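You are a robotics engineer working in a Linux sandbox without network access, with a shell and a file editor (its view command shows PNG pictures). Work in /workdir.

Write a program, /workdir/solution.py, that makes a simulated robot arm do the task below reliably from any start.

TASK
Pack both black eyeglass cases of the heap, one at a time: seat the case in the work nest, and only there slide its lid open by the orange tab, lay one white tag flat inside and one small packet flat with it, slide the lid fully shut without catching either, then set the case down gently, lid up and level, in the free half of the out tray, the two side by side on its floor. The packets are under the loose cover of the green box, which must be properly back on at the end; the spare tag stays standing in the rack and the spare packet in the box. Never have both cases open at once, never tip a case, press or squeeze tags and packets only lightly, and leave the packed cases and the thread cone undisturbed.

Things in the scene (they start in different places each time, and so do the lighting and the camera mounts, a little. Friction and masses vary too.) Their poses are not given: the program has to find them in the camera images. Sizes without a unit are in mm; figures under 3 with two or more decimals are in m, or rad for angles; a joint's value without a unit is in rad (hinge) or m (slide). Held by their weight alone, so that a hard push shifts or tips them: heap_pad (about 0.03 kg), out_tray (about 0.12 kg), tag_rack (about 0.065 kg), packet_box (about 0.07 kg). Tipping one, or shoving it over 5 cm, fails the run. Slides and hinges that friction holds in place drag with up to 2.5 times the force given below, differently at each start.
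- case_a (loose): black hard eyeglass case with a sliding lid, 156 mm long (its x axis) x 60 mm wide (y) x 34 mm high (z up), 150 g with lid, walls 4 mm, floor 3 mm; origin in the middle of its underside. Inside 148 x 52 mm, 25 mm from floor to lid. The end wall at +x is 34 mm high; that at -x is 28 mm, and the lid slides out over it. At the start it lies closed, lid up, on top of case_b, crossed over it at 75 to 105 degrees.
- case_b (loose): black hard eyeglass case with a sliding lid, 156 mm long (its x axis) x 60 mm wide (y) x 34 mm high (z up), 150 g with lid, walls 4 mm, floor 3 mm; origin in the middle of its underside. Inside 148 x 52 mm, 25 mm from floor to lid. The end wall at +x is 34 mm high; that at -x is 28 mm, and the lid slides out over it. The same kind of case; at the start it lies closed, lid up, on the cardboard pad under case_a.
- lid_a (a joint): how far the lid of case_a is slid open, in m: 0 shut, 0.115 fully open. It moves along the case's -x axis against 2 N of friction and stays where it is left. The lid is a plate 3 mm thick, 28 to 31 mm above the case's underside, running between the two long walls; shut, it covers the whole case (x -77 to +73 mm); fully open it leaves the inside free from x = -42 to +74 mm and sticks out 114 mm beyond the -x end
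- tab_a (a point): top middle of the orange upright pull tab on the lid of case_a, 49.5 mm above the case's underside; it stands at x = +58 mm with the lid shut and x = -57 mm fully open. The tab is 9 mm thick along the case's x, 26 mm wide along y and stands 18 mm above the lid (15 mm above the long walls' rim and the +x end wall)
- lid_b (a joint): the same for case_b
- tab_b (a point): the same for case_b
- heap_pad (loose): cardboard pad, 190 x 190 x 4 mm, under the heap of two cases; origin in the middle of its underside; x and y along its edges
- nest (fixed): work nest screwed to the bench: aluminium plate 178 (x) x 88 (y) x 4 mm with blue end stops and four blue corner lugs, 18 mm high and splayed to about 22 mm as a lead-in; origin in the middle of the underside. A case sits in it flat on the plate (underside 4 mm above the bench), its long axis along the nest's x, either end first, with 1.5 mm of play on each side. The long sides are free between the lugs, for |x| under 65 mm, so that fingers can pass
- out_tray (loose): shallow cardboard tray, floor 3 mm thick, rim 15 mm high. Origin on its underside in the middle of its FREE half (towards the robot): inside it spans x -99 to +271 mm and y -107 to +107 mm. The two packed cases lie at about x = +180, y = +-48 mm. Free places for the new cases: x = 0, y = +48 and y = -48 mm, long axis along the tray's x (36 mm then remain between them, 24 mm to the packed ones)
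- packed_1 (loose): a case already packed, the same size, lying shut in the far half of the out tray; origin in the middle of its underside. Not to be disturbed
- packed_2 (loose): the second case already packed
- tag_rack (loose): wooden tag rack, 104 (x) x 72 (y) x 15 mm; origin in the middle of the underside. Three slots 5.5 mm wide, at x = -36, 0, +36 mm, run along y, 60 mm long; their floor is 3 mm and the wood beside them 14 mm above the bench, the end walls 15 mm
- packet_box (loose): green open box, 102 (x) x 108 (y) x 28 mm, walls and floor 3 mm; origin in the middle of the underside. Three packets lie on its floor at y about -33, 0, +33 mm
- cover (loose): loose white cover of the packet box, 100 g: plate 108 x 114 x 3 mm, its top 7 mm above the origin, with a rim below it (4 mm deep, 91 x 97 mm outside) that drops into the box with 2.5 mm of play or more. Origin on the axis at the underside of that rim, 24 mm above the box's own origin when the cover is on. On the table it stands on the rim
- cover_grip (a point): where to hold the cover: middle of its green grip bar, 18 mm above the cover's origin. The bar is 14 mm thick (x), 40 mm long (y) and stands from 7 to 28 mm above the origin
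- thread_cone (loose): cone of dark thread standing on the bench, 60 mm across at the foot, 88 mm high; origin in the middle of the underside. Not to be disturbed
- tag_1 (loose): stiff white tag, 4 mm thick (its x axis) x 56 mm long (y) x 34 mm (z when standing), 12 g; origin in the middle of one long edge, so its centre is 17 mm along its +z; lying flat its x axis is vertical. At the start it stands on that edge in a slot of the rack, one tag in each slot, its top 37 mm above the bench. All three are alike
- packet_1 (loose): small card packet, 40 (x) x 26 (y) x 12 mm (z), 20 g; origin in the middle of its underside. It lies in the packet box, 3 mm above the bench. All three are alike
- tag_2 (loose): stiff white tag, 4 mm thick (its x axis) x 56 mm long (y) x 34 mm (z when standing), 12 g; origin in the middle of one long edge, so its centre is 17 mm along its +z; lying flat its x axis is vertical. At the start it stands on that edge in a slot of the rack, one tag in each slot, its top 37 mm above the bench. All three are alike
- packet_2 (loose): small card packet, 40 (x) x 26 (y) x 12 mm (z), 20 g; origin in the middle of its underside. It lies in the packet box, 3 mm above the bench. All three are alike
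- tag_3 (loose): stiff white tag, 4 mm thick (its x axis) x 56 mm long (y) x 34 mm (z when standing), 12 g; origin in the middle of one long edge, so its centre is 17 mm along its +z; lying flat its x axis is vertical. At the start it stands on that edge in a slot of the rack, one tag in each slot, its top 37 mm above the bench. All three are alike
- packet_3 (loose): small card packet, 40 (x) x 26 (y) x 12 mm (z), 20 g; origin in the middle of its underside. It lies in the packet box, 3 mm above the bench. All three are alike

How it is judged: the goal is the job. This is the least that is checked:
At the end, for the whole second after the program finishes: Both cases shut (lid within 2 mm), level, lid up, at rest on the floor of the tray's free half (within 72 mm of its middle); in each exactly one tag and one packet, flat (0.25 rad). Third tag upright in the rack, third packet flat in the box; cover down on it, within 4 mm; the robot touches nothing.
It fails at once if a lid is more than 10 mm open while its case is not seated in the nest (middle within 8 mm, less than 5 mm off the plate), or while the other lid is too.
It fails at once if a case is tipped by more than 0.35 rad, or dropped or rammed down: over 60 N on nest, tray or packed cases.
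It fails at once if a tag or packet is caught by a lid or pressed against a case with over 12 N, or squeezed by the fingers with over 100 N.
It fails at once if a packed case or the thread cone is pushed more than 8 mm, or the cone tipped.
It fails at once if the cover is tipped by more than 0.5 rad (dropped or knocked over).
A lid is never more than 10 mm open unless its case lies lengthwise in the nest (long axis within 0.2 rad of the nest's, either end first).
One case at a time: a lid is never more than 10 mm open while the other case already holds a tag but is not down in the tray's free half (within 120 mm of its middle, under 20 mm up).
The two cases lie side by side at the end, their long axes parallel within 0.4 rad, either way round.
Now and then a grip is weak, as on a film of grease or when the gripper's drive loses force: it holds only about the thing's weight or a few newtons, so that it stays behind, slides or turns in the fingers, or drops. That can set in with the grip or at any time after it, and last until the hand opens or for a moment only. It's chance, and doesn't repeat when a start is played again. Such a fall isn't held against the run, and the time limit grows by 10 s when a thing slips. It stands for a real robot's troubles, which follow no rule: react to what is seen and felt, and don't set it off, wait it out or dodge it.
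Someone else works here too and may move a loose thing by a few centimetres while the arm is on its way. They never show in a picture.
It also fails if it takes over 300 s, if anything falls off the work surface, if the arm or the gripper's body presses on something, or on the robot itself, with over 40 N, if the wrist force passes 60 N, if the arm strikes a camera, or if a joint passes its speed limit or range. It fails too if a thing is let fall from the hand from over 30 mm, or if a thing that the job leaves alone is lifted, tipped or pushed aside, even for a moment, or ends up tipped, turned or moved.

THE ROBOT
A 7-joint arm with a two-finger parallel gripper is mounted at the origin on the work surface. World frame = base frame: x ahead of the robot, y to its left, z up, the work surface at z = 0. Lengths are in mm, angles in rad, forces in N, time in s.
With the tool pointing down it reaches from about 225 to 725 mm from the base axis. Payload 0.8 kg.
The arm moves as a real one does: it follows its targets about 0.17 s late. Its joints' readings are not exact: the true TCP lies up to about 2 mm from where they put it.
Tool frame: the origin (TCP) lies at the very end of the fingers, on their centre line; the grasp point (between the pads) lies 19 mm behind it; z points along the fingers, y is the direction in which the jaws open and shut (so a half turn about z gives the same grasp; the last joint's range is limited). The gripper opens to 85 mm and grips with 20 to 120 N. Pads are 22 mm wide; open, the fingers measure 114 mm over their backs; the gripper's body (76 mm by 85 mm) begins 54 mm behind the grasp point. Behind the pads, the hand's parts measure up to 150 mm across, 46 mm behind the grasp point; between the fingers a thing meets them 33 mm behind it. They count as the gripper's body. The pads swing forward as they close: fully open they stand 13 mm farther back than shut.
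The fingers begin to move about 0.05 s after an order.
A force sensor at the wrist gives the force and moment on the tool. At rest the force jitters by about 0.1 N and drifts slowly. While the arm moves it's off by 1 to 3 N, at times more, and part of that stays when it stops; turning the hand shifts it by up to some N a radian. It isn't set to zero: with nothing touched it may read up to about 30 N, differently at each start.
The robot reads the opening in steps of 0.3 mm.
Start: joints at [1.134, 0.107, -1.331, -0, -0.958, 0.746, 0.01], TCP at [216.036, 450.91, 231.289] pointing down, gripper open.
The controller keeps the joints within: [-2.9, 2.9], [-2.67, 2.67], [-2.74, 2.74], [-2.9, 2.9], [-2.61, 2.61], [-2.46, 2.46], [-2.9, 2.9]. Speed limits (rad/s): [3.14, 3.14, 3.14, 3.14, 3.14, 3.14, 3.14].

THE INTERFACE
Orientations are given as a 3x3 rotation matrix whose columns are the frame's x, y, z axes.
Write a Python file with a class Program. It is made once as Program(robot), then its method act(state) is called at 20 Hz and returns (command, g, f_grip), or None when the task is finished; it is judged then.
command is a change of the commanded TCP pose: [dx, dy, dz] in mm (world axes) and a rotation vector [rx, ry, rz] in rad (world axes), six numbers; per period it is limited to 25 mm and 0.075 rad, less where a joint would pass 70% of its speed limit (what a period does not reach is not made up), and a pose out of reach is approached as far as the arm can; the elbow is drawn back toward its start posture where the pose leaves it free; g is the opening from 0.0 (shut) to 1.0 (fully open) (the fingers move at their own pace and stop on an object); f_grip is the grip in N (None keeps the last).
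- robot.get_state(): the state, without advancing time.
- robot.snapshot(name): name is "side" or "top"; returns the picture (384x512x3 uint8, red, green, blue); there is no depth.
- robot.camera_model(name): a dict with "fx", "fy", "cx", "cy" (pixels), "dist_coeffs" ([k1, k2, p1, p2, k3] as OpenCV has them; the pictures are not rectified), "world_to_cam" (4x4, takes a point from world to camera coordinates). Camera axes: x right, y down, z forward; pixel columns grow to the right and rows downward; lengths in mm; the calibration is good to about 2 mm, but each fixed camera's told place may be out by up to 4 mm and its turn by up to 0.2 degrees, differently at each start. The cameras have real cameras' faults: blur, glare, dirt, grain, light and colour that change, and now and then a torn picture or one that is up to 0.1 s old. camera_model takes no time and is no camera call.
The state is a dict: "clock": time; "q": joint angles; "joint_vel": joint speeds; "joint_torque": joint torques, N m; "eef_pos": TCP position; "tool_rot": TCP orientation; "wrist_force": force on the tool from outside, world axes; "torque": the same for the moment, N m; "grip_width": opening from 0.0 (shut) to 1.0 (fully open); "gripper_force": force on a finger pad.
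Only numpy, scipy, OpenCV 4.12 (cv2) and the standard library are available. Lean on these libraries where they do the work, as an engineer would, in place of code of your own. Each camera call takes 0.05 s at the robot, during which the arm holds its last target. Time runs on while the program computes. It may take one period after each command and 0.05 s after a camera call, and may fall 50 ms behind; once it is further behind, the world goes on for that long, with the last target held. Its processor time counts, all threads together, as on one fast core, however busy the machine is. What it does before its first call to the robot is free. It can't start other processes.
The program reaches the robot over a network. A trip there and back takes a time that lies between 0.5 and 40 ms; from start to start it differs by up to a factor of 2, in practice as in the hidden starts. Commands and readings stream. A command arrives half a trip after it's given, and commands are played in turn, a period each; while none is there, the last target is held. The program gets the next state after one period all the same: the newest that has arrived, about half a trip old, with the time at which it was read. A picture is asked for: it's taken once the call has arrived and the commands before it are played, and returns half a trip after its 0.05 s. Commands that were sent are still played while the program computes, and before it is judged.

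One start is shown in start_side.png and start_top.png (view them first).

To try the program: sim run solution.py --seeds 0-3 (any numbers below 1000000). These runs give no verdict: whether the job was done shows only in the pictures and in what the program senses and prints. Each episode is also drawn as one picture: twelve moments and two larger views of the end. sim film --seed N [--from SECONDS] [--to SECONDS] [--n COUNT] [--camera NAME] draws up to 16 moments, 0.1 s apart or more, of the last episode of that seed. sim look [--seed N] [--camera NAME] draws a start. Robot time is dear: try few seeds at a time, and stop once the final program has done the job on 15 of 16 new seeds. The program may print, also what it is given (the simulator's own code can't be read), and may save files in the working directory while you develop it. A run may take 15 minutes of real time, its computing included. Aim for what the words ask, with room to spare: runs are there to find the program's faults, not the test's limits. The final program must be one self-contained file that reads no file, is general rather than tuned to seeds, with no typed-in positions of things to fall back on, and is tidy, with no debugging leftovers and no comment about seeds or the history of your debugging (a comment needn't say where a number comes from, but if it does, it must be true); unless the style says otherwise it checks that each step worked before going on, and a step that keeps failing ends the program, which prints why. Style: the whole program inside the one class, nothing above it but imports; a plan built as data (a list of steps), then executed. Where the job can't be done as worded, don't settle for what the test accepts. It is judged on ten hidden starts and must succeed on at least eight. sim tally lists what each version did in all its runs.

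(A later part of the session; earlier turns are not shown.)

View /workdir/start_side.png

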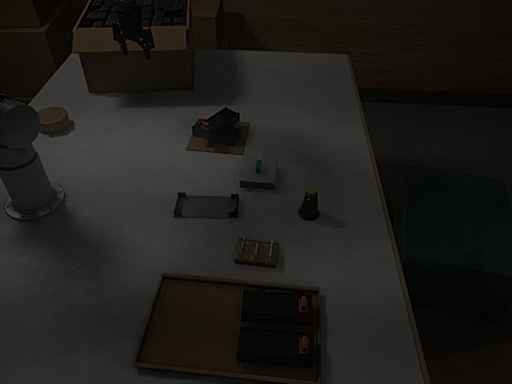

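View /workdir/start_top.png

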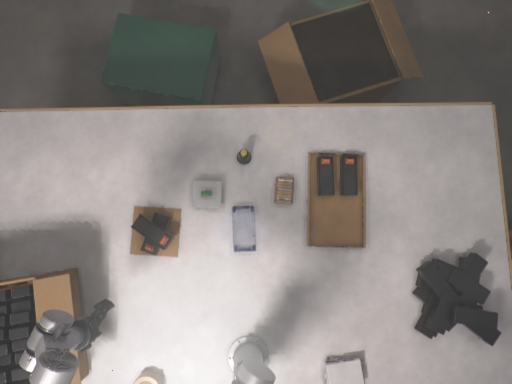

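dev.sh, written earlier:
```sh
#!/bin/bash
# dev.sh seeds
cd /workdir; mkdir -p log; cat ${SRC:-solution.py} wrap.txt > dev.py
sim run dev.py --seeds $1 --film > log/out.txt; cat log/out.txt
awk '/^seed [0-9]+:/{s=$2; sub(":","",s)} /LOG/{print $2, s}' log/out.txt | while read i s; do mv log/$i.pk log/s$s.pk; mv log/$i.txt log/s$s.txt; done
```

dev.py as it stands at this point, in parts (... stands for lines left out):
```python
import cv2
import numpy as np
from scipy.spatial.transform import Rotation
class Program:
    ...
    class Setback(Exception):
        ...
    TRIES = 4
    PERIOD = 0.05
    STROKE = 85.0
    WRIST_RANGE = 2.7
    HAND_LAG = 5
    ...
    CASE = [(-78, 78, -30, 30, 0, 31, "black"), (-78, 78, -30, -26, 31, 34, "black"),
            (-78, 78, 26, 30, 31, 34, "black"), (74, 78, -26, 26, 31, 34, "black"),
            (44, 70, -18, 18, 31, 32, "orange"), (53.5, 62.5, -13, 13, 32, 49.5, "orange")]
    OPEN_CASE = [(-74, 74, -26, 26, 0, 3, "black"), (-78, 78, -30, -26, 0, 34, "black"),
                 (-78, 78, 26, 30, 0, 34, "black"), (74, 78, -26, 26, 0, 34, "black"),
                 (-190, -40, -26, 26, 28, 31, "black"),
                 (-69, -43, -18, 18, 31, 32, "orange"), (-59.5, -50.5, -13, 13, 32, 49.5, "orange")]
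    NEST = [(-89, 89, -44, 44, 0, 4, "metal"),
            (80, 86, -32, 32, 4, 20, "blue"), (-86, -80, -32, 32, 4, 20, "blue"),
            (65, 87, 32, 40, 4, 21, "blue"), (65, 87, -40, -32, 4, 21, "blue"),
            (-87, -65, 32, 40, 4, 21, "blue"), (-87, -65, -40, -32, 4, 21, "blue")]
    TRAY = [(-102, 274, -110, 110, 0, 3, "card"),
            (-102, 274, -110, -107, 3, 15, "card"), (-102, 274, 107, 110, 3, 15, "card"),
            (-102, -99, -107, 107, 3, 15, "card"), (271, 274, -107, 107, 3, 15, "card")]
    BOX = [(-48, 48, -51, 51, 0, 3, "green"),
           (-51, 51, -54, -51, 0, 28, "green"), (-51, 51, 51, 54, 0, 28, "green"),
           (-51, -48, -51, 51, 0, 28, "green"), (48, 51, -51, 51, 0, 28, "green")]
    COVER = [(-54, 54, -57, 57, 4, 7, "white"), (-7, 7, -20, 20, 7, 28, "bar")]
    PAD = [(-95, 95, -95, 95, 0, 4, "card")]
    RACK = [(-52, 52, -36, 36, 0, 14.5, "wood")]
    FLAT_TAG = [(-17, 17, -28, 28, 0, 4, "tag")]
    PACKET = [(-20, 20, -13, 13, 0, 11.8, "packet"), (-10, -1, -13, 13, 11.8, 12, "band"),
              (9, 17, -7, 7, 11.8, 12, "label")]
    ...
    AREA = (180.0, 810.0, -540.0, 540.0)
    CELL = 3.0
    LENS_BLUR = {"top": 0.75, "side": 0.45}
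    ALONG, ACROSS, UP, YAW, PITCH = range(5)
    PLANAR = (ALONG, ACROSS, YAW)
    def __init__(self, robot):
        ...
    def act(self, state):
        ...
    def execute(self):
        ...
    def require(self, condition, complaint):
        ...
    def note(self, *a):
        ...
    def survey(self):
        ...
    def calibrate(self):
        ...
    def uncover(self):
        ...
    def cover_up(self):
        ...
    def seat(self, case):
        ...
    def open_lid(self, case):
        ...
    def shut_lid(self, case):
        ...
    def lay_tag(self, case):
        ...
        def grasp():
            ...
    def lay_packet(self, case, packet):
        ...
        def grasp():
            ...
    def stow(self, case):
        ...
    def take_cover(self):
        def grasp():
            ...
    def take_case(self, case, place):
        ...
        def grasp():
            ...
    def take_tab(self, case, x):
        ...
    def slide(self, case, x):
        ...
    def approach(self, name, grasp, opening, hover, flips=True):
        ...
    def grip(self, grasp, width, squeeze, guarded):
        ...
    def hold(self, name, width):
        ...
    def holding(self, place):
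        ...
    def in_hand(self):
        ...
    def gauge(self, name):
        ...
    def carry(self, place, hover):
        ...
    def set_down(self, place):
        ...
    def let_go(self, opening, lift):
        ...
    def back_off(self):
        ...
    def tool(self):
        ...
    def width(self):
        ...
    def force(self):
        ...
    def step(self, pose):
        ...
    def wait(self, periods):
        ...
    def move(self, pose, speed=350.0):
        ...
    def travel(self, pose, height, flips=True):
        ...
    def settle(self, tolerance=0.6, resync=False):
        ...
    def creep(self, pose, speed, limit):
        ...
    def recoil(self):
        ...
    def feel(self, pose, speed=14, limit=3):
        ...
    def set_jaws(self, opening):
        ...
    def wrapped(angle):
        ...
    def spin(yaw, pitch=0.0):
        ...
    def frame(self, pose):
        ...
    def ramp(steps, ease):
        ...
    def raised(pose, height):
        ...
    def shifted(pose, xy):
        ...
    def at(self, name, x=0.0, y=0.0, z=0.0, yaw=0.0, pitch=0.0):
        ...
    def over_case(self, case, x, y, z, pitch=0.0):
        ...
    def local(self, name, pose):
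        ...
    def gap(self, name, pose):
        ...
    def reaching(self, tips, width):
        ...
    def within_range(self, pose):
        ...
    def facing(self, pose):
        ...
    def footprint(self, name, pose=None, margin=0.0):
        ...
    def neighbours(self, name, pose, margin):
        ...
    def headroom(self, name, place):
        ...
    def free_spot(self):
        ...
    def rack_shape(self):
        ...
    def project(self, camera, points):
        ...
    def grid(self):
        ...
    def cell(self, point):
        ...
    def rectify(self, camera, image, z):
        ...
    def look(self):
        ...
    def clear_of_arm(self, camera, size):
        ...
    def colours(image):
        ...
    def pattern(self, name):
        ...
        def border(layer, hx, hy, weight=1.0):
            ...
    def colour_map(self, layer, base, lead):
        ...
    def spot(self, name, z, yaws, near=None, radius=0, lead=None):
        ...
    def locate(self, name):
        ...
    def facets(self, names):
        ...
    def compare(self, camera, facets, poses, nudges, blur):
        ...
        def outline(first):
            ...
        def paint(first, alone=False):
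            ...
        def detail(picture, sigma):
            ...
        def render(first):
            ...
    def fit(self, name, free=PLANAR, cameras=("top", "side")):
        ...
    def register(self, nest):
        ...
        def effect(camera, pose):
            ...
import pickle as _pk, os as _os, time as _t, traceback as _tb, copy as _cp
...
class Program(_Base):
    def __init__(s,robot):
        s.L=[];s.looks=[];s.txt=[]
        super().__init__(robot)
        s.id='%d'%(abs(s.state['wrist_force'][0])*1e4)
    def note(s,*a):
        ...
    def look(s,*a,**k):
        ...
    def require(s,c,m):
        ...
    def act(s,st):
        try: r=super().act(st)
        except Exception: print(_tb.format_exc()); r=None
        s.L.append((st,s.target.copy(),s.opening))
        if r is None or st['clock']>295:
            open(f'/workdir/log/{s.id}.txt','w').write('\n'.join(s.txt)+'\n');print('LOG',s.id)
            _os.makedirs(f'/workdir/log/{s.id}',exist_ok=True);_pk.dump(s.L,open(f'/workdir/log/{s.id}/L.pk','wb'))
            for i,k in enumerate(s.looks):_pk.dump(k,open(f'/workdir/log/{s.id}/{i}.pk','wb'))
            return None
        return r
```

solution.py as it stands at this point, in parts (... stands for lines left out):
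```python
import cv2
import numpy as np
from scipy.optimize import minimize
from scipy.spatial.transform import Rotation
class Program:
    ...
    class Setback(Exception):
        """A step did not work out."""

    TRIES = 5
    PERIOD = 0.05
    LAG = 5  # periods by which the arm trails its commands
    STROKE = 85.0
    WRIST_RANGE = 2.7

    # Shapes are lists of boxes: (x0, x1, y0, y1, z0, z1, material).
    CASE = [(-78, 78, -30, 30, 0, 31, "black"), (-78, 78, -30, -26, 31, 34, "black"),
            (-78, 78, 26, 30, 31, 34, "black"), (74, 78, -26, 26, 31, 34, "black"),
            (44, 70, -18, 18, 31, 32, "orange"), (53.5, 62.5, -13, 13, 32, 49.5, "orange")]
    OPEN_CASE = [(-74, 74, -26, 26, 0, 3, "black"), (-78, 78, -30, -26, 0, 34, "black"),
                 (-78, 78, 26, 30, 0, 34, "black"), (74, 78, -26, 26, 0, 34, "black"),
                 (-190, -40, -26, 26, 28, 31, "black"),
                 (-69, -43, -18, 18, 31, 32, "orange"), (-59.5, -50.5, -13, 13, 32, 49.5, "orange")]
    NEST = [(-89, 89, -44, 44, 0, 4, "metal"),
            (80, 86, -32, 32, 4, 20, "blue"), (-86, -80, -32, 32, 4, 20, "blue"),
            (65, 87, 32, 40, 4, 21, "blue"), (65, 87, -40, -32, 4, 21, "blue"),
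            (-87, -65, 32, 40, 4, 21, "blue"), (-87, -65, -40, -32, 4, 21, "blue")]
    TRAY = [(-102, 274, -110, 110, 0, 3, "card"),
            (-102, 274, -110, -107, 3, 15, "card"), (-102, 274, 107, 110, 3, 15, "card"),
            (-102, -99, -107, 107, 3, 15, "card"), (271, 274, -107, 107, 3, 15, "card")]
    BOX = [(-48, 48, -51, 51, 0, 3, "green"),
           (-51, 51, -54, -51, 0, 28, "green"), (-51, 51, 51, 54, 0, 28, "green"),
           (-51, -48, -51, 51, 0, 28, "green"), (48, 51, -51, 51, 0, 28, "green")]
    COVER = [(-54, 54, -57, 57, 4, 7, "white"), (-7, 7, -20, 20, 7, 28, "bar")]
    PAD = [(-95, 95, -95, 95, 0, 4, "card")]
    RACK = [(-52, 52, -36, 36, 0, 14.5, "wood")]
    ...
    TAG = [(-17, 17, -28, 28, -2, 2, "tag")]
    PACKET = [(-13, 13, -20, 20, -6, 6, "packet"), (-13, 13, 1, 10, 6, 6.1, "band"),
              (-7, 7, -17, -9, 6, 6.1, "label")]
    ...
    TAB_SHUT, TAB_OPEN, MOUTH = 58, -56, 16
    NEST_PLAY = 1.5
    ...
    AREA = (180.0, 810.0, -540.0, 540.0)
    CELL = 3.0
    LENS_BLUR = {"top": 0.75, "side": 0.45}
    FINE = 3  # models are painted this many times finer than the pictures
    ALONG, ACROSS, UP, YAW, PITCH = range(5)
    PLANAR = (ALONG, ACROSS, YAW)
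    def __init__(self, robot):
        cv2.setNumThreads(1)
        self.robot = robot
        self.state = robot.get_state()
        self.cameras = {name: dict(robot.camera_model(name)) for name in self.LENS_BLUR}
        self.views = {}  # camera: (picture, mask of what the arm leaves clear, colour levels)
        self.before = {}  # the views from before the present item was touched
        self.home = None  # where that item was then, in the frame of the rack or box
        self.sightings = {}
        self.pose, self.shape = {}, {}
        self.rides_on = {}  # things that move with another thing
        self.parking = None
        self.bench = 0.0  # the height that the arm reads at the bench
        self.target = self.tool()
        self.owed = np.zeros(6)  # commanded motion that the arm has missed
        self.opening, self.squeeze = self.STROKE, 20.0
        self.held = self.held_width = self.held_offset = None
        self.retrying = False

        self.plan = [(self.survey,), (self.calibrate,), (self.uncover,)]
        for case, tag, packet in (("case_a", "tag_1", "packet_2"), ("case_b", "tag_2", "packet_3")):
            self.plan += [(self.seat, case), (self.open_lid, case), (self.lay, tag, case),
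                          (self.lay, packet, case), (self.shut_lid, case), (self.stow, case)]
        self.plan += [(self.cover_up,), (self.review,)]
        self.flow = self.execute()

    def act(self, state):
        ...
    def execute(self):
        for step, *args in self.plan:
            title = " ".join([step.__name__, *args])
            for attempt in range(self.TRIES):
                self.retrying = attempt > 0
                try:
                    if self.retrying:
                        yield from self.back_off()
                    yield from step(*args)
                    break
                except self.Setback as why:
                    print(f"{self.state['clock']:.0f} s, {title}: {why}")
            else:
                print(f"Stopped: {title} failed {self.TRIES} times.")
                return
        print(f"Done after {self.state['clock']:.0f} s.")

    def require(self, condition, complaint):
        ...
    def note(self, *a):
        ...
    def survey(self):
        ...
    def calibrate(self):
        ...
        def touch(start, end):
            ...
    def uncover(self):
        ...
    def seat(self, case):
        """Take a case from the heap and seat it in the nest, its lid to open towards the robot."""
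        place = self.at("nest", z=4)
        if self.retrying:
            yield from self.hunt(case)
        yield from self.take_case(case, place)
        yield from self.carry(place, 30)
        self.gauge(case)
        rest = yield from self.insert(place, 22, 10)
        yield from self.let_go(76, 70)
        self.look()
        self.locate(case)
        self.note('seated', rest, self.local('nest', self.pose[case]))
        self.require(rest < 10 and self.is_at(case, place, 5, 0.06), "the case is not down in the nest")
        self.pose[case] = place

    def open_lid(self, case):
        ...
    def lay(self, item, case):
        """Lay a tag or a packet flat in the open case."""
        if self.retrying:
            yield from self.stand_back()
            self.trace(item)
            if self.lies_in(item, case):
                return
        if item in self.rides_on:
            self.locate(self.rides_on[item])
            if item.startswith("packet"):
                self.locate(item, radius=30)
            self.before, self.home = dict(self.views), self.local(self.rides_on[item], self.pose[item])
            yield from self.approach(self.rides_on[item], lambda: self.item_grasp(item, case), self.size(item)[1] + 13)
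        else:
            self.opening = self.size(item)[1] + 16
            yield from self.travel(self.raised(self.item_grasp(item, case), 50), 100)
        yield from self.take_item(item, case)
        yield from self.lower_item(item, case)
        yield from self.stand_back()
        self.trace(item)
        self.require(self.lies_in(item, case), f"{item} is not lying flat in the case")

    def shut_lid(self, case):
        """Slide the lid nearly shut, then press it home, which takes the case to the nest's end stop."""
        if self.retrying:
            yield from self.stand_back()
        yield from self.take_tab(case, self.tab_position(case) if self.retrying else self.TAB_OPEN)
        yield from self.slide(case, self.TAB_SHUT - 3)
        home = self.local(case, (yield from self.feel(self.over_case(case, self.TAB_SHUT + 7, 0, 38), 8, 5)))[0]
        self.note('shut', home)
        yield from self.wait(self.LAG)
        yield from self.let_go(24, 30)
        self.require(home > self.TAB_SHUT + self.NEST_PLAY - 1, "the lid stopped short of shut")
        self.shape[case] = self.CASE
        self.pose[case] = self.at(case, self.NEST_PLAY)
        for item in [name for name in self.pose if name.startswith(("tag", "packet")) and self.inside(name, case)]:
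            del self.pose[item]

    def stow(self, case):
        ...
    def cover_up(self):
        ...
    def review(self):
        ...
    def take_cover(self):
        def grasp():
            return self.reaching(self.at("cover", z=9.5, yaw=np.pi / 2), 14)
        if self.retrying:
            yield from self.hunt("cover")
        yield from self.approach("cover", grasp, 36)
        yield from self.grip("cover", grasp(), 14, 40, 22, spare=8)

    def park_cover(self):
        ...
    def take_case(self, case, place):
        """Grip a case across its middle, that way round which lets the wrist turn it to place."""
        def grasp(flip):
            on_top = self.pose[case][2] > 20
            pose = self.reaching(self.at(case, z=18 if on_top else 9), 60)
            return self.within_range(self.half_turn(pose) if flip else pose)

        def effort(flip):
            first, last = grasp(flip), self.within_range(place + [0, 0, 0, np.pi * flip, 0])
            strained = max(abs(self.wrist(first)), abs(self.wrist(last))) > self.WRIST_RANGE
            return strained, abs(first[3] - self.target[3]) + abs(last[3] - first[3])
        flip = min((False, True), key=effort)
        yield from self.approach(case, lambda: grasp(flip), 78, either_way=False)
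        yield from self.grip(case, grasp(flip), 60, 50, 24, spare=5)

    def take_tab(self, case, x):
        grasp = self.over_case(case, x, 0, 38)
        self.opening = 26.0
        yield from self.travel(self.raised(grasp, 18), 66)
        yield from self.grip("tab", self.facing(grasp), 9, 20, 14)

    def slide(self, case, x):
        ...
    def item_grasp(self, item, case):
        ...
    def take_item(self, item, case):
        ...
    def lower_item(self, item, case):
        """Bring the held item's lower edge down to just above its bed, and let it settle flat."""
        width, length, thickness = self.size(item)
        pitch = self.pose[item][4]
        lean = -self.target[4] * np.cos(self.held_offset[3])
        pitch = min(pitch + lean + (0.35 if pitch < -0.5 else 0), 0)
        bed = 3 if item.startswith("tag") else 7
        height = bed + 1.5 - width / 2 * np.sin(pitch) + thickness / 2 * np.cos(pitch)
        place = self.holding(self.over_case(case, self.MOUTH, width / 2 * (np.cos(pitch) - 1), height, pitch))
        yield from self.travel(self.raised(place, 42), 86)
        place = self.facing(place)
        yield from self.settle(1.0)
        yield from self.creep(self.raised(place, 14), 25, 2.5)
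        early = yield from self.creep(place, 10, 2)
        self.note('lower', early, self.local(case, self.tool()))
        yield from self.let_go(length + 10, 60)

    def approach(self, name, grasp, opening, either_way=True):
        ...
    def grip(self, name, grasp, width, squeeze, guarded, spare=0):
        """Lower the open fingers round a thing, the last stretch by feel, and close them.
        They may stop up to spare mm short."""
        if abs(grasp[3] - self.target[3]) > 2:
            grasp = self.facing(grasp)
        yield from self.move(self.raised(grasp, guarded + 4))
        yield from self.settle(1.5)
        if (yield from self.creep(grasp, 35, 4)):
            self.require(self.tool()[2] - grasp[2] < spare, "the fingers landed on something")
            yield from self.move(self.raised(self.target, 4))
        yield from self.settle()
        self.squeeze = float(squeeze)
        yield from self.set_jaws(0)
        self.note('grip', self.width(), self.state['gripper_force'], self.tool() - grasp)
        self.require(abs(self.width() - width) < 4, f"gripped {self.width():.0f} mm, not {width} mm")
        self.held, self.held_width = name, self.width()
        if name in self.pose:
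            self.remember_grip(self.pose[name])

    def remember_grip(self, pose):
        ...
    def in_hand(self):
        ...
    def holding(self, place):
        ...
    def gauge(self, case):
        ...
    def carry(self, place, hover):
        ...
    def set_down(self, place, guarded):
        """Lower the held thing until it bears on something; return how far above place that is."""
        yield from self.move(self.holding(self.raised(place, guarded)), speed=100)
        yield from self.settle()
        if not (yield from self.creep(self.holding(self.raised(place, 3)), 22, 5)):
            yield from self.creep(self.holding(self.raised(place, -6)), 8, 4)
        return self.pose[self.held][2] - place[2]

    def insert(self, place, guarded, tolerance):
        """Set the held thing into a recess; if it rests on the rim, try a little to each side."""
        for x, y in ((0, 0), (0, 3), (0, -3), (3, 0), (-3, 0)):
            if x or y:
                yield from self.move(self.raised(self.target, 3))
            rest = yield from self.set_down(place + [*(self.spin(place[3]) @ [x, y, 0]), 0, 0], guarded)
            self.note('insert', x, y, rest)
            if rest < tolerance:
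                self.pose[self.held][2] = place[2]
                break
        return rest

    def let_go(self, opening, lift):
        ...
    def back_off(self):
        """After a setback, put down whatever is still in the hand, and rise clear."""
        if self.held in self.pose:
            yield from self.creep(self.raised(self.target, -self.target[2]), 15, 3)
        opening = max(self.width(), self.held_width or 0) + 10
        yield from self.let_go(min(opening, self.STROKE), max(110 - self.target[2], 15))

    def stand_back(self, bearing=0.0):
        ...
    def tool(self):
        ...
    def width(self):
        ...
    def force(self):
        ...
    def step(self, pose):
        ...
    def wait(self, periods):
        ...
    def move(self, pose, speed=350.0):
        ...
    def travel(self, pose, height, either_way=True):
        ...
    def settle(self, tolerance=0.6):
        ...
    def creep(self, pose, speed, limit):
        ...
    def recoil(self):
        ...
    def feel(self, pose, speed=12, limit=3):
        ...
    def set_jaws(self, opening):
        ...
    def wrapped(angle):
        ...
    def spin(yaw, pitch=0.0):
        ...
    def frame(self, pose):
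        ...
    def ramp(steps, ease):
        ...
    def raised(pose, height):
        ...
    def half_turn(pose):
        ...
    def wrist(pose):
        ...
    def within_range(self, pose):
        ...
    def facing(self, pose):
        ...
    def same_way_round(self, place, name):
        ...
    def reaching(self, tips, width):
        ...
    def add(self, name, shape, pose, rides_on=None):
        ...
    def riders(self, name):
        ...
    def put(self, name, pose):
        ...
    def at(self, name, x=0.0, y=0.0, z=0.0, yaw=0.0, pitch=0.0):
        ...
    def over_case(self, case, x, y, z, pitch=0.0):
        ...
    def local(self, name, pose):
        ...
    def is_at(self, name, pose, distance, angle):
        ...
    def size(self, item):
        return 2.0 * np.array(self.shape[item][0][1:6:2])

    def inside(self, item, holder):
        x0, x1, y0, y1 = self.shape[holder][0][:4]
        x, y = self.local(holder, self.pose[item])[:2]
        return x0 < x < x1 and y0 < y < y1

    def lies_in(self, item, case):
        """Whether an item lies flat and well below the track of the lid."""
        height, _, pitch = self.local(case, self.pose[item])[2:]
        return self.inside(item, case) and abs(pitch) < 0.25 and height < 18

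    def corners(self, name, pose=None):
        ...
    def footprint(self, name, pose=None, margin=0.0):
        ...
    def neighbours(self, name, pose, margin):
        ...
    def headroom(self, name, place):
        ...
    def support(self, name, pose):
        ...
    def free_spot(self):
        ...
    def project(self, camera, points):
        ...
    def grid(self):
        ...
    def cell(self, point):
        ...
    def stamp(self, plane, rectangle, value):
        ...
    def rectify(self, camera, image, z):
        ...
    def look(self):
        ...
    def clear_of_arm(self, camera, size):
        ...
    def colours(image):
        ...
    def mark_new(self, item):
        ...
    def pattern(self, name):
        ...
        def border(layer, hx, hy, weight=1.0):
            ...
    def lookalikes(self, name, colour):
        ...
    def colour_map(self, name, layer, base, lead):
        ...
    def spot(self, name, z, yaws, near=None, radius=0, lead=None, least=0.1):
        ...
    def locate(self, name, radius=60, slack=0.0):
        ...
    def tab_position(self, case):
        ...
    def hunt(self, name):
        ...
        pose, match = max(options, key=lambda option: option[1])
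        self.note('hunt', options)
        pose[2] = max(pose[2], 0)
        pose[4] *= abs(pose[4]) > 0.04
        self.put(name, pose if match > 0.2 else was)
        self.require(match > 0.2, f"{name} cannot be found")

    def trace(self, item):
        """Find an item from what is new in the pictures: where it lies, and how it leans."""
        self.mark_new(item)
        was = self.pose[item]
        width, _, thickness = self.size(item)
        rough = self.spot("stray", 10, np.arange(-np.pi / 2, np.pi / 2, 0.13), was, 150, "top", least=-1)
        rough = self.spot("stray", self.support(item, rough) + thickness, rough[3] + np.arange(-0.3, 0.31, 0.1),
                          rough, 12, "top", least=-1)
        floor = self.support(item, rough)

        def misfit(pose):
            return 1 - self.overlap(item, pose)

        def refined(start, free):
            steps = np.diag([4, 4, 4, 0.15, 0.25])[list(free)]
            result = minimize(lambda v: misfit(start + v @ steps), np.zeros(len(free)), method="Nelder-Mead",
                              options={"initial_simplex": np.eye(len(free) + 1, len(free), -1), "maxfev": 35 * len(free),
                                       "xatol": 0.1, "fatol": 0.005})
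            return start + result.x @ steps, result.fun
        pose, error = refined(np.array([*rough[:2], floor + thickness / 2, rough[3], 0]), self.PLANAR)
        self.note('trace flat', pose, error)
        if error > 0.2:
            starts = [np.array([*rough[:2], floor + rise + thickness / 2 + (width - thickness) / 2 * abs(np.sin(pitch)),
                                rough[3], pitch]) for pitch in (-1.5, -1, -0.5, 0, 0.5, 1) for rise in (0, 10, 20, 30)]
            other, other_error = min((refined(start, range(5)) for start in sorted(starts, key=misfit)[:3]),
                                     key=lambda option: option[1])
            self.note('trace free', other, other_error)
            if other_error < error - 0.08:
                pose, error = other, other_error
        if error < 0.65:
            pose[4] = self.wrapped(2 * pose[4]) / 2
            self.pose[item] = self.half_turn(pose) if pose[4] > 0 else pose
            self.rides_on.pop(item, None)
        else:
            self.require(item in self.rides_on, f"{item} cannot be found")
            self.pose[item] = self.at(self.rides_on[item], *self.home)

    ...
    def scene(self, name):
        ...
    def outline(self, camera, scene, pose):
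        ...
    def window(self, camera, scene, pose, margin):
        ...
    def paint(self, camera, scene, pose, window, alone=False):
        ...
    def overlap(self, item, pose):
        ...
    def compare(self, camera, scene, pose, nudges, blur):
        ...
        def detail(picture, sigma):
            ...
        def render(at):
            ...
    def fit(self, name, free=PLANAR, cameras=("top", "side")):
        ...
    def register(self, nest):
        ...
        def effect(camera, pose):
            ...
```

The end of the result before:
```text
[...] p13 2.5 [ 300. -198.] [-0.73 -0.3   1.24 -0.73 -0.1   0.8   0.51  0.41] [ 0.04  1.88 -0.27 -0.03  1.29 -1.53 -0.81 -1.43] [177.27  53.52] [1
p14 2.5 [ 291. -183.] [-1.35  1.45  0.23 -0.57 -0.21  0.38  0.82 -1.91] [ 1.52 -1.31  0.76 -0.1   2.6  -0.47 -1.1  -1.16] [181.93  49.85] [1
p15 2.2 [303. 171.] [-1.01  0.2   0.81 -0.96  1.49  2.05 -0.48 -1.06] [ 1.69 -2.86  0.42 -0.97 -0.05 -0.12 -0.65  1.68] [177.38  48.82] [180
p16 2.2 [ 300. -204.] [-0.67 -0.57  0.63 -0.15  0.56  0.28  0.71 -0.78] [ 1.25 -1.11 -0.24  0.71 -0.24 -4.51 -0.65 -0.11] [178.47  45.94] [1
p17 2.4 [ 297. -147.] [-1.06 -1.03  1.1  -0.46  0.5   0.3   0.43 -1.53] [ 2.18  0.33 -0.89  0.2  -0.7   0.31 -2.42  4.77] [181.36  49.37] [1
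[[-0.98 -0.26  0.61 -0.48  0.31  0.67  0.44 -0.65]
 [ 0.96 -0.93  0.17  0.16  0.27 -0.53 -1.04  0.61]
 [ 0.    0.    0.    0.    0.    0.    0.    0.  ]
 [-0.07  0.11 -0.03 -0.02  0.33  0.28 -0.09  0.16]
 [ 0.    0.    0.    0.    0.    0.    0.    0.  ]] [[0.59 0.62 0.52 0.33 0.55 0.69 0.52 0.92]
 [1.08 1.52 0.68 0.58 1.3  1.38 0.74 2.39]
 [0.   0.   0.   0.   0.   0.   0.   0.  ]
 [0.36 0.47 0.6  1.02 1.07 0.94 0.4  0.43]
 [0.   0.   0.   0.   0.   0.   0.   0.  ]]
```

```bash
cd /workdir; python3 - <<'E'
s=open('solution.py').read()
def rep(a,b):
    global s
    assert s.count(a)==1,(s.count(a),a)
    s=s.replace(a,b)
rep('''        if self.retrying:
            yield from self.stand_back()
            self.trace(item)
            if self.lies_in(item, case):
                return
''','''        if not self.retrying:
            self.before = None
        else:
            yield from self.stand_back()
            if self.before:
                self.trace(item, 150)
            if self.lies_in(item, case):
                return
''')
rep('''        self.trace(item)
''','''        self.trace(item, 40)
''')
rep("def trace(self, item):","def trace(self, item, radius):");rep('was, 150, "top"','was, radius, "top"')
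rep("self.before = {}  #","self.before = None  #")
a=s.index('        bed = 3 if');b=s.index("        yield from self.settle(1.0)\n        yield from self.creep(self.raised(place, 14)")
s=s[:a]+'''        x, y, bed = self.MOUTH, 0, 3
        for tag in self.contents(case):
            if tag != item:
                x, y = np.clip(self.local(case, self.pose[tag])[:2], (self.MOUTH - 12, -4), (self.MOUTH + 12, 4))
                bed = 7
        height = bed + 1.5 - width / 2 * np.sin(pitch) + thickness / 2 * np.cos(pitch)
        inset = width / 2 * (1 - np.cos(pitch))
        place = min((self.holding(self.at(case, x, y - side * inset, height, side * np.pi / 2, pitch))
                     for side in (1, -1)), key=lambda pose: abs(self.wrist(pose) + self.state["q"][6]))
        yield from self.travel(self.raised(place, 42), 86, either_way=False)
'''+s[b:]
rep('''        for item in [name for name in self.pose if name.startswith(("tag", "packet")) and self.inside(name, case)]:
''','''        for item in self.contents(case):
''')
rep('''    def lies_in(self''','''    def contents(self, case):
        return [name for name in self.pose if name.startswith(("tag", "packet")) and self.inside(name, case)]

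    def lies_in(self''')
rep('''        """Take a case from the heap and seat it in the nest, its lid to open towards the robot."""
        place = self.at("nest", z=4)
        if self.retrying:
            yield from self.hunt(case)
''','''        """Seat a case in the nest, its lid to open towards the robot if the wrist can turn it so."""
        if self.retrying:
            yield from self.hunt(case)
        place = self.at("nest", z=4)
        if abs(self.wrapped(self.wrist(self.pose[case]))) > self.WRIST_RANGE:
            place = self.half_turn(place)
''')
a=s.index('        """Grip a case across its middle');b=s.index('    def take_tab')
s=s[:a]+'''        """Grip a case across its middle, that way round which lets the wrist turn it to place."""
        def grasp(flip):
            on_top = self.pose[case][2] > 20
            pose = self.reaching(self.at(case, z=18 if on_top else 9), 60)
            return self.within_range(self.half_turn(pose) if flip else pose)

        def strain(flip):
            last = self.within_range(self.half_turn(place) if flip else place)
            return max(abs(self.wrist(grasp(flip))), abs(self.wrist(last)))
        flip = min((False, True), key=strain)
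        yield from self.approach(case, lambda: grasp(flip), 78, either_way=False)
        yield from self.grip(case, grasp(flip), 60, 50, 24, spare=5)

'''+s[b:]
rep('''        if self.retrying:
            yield from self.hunt(case)
        yield from self.take_case(case, self.at("tray", 0, 48 * side, 3))
        yield from self.carry(self.at("tray", 0, 48 * side, 3), 62)
        self.gauge(case)
        self.locate("tray", slack=4)
        place = self.at("tray", 0, 48 * side, 3)
''','''
        def free_place():
            return self.same_way_round(self.at("tray", 0, 48 * side, 3), case)
        if self.retrying:
            yield from self.hunt(case)
        yield from self.take_case(case, free_place())
        yield from self.carry(free_place(), 62)
        self.gauge(case)
        self.locate("tray", slack=4)
        place = free_place()
''')
rep('''        return self.pose[self.held][2] - place[2]
''','''        rest = self.pose[self.held][2] - place[2]
        self.pose[self.held][2] = place[2]
        return rest
''')
rep('''                self.pose[self.held][2] = place[2]
                break''','''                break''')
rep('''        if abs(grasp[3] - self.target[3]) > 2:
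            grasp = self.facing(grasp)
''','''        self.held_width = width
''')
rep('self.grip("cover", grasp(),','self.grip("cover", self.facing(grasp()),')
rep("        self.held, self.held_width = name, self.width()\n","        self.held, self.held_width = name, self.width()\n")
rep('''        opening = max(self.width(), self.held_width or 0) + 10
        yield from self.let_go(min(opening, self.STROKE), max(110 - self.target[2], 15))''','''        yield from self.let_go(max(self.width(), self.held_width + 12), max(110 - self.target[2], 15))''')
rep("self.held = self.held_width = self.held_offset = None","self.held, self.held_width, self.held_offset = None, 0.0, None")
rep("WRIST_RANGE = 2.7","WRIST_RANGE = 2.75")
open('solution.py','w').write(s)
s=open('wrap.txt').read()
s=s.replace("        super().__init__(robot)\n","        super().__init__(robot)\n        s.inj=eval(open('/workdir/inject.txt').read());s.t0=None;s.until=0\n")
s=s.replace("        s.L.append(","""        if r is not None:
            if s.held is None: s.t0=None
            elif s.t0 is None:
                s.t0=st['clock']
                s.cur=s.inj[s.held].pop(0) if s.inj.get(s.held) else None
            if s.t0 is not None and s.cur is not None and st['clock']-s.t0>s.cur:
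                s.cur=None;s.until=st['clock']+.25;s.w=s.width()+4;s.note('INJECT',s.held,s.tool())
            if st['clock']<s.until: r=(r[0],s.w/85,r[2])
        s.L.append(""")
open('wrap.txt','w').write(s)
E
echo '{}' > inject.txt; ./dev.sh 2-3;  tail -n +12 log/s3.txt | grep -v -e LOOK -e spot | cut -c1-150
```

```text
seed 2: ran (104.57 s, 7.11 s of it while the program computed)
  peaks (forces smoothed over 0.04 s; joint_speed as a share of its limit): {'wrist_N': 7.63, 'joint_speed': 0.51}
  printed:
    31 s, seat case_a: case_a slipped out of the fingers
    71 s, lay tag_1 case_a: tag_1 is not lying flat in the case
    79 s, lay tag_1 case_a: gripped 0 mm, not 56.0 mm
    87 s, lay tag_1 case_a: gripped 0 mm, not 56.0 mm
    95 s, lay tag_1 case_a: gripped 0 mm, not 56.0 mm
    103 s, lay tag_1 case_a: gripped 0 mm, not 56.0 mm
    Stopped: lay tag_1 case_a failed 5 times.
    LOG 3647
seed 3: ran (196.52 s, 5.63 s of it while the program computed)
  peaks (forces smoothed over 0.04 s; joint_speed as a share of its limit): {'wrist_N': 9.72, 'joint_speed': 0.68}
  printed:
    Done after 195 s.
    LOG 44062
seed 2 drawn, picture: /workdir/pics/film_27_2.png
seed 3 drawn, picture: /workdir/pics/film_27_3.png
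2 run
4.7 unsettled [ -3.15  -4.84 -10.19] [0.   0.02 0.  ]
14.5 touch -69.05 67.88 24.00 -15.69 spans 136.93 39.68 bench 0.23
14.5 register [-0.44  2.6  -1.82  0.    0.    0.   -1.92 -0.14  2.82  0.    0.   -0.  ] [ 2.37  0.84 -0.55 -0.51 -0.25 -0.1  -0.75  0.22  1.12 -0.64 -
14.5 nest [-0.1  -0.18  0.    0.    0.  ]
17.6 locate cover [-0.12  0.12  0.    0.    0.  ] 0.71
17.6 approach cover [0. 0. 0. 0. 0.]
19.6 grip 12.86 42.19 [ 0.2   0.04  0.41 -0.    0.  ]
26.0 locate cover [ 1.1  -2.34  0.    0.    0.  ] 0.69
26.0 locate box [-2.77 -0.24  0.    0.01  0.  ] 0.70
26.0 packet_1 [  0.14 -32.51   9.     1.59   0.  ]
26.0 packet_2 [0.37 0.02 9.   1.54 0.  ]
26.0 packet_3 [-0.26 32.8   9.    1.59  0.  ]
28.2 locate case_a [-0.54  0.93  0.   -0.    0.  ] 0.40
28.2 approach case_a [0. 0. 0. 0. 0.]
30.2 grip 58.57 57.69 [ 0.4  -0.5   0.71 -0.   -0.  ]
33.8 gauge [ 1.84 -0.   -2.85  0.   -0.03] 0.63
35.9 insert 0 0 0.44
37.7 locate case_a [ 0.63 -1.57  0.    0.    0.  ] 0.59
37.7 seated 0.44 [ 0.79 -1.5   4.    0.    0.  ]
41.0 grip 8.21 25.09 [-0.11  0.15  0.31 -0.    0.  ]
44.0 slide [ 3.67 -2.23 -0.03] [-56.    -0.19  38.27   1.57   0.  ]
46.8 locate rack [-0.03 -0.08  0.    0.    0.  ] 0.60
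49.9 locate rack [-0.07 -0.16  0.    0.    0.  ] 0.57
49.9 approach rack [0. 0. 0. 0. 0.]
51.4 unsettled [2.99 1.22 0.14] [ 0.   -0.01 -0.01]
53.3 grip 53.92 21.01 [ 0.53  0.02  0.74  0.   -0.  ]
60.8 lower False [15.95 -1.77 13.12 -1.57  0.35]
63.9 trace flat [505.61  -5.35   9.    -1.78   0.  ] 0.25
63.9 trace free [504.96  -6.43   8.58  -1.75   0.17] 0.25
63.9 locate box [-0.09 -0.04  0.   -0.    0.  ] 0.70
63.9 locate packet_2 [0.09 0.04 0.   0.   0.  ] 0.85
67.5 locate box [-0.35  0.23  0.    0.    0.  ] 0.70
67.5 approach box [ 0.  0.  0. -0.  0.]
69.6 grip 39.14 20.31 [ 0.58 -0.43  0.56 -0.   -0.  ]
75.3 lower False [14.52 -4.4  10.36 -1.57 -0.  ]
78.4 trace flat [503.11  -8.63  17.    -1.4    0.  ] 0.16
81.0 grip 8.21 25.03 [ 0.21 -0.4   0.32 -0.   -0.  ]
83.9 slide [-3.52  1.45 -3.61] [55.05 -0.18 39.55 -1.57  0.  ]
85.5 shut 59.99
89.9 locate case_a [ 0.72 -2.22  0.    0.01  0.  ] 0.60
89.9 approach case_a [0. 0. 0. 0. 0.]
92.1 grip 58.85 60.11 [ 0.13 -0.41  0.59 -0.    0.  ]
95.9 gauge [ 2.34 -0.   -1.68  0.   -0.01] 0.69
95.9 locate tray [-0.37 -2.38  0.    0.01  0.  ] 0.50
100.8 locate case_a [ 1.48 -0.14  0.    0.    0.  ] 0.66
100.8 stowed 0.22 [ 1.68 47.66  3.    0.   -0.  ]
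105.3 locate case_b [ 0.52 -0.    0.   -0.01  0.  ] 0.59
105.3 approach case_b [0. 0. 0. 0. 0.]
107.3 grip 58.85 59.76 [ 0.9  -1.16  0.82 -0.    0.  ]
111.7 gauge [ 0.73  0.   -2.31  0.   -0.03] 0.64
114.0 insert 0 0 0.15
115.8 locate case_b [-0.36 -1.43  0.    0.01  0.  ] 0.61
115.8 seated 0.15 [ 0.15 -1.82  4.    0.01  0.  ]
119.2 grip 8.21 25.06 [ 0.18 -0.19  0.34 -0.   -0.  ]
122.1 slide [ 4.55 -2.33 -0.03] [-55.61  -0.49  38.33   1.57  -0.  ]
124.9 locate rack [-2.23 -0.04  0.    0.    0.  ] 0.43
128.1 locate rack [ 0.32 -0.09  0.   -0.01  0.  ] 0.45
128.1 approach rack [0. 0. 0. 0. 0.]
131.0 unsettled [1.31 0.93 0.01] [ 0.   -0.   -0.01]
132.1 grip 53.92 21.05 [ 0.12 -0.16  0.12 -0.   -0.  ]
139.5 lower False [15.87 -0.85 13.2  -1.57  0.35]
142.6 trace flat [504.59  -5.51   9.     1.42   0.  ] 0.20
142.6 trace free [504.38  -5.83  10.75   1.39   0.02] 0.20
142.6 locate box [-0.04 -0.13  0.    0.    0.  ] 0.66
142.6 locate packet_3 [ 0.16  0.62  0.   -0.01  0.  ] 0.83
146.0 locate box [-0.36 -0.1   0.    0.    0.  ] 0.57
146.0 approach box [0. 0. 0. 0. 0.]
148.1 grip 39.14 20.37 [ 0.49 -0.38  0.42  0.   -0.  ]
153.7 lower False [13.44 -4.51 10.2  -1.57  0.  ]
156.8 trace flat [504.63  -5.    17.    -1.15   0.  ] 0.22
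156.8 trace free [504.52  -7.5   28.01  -1.39  -0.71] 0.18
160.3 grip 8.21 25.18 [ 0.6  -0.11  0.29 -0.    0.  ]
163.2 slide [-4.72  0.8  -3.71] [54.94 -0.34 39.65 -1.57 -0.  ]
164.9 shut 59.99
169.3 locate case_b [ 0.37 -1.81  0.    0.01  0.  ] 0.62
169.3 approach case_b [0. 0. 0. 0. 0.]
171.4 grip 58.85 61.02 [ 0.06 -0.22  0.56  0.    0.  ]
174.7 gauge [ 3.   -0.   -0.4   0.   -0.01] 0.54
174.7 locate tray [-0.32  0.22  0.   -0.    0.  ] 0.51
179.3 locate case_b [ 0.15 -0.68  0.   -0.01  0.  ] 0.44
179.3 stowed 0.17 [  0.34 -48.8    3.    -0.01   0.  ]
182.6 locate cover [ 0.01 -0.07  0.    0.    0.  ] 0.72
182.6 approach cover [0. 0. 0. 0. 0.]
184.6 grip 12.86 42.59 [ 0.71 -0.55  0.36  0.    0.  ]
187.3 locate box [-0.32 -0.45  0.    0.    0.  ] 0.56
190.6 insert 0 0 0.29
194.2 locate cover [0.28 0.86 0.   0.01 0.  ] 0.74
194.2 cover 0.29 [ 0.24  0.67 24.    0.01 -0.  ]
194.8 locate tray [-0.12 -0.55  0.    0.    0.  ] 0.49
194.8 locate case_a [-0.51  1.03  0.    0.01  0.  ] 0.56
194.8 case_a [ 1.11 48.67  3.    0.01 -0.  ]
194.8 locate case_b [0.07 1.35 0.   0.01 0.  ] 0.47
194.8 case_b [  0.34 -47.45   3.     0.     0.  ]
```

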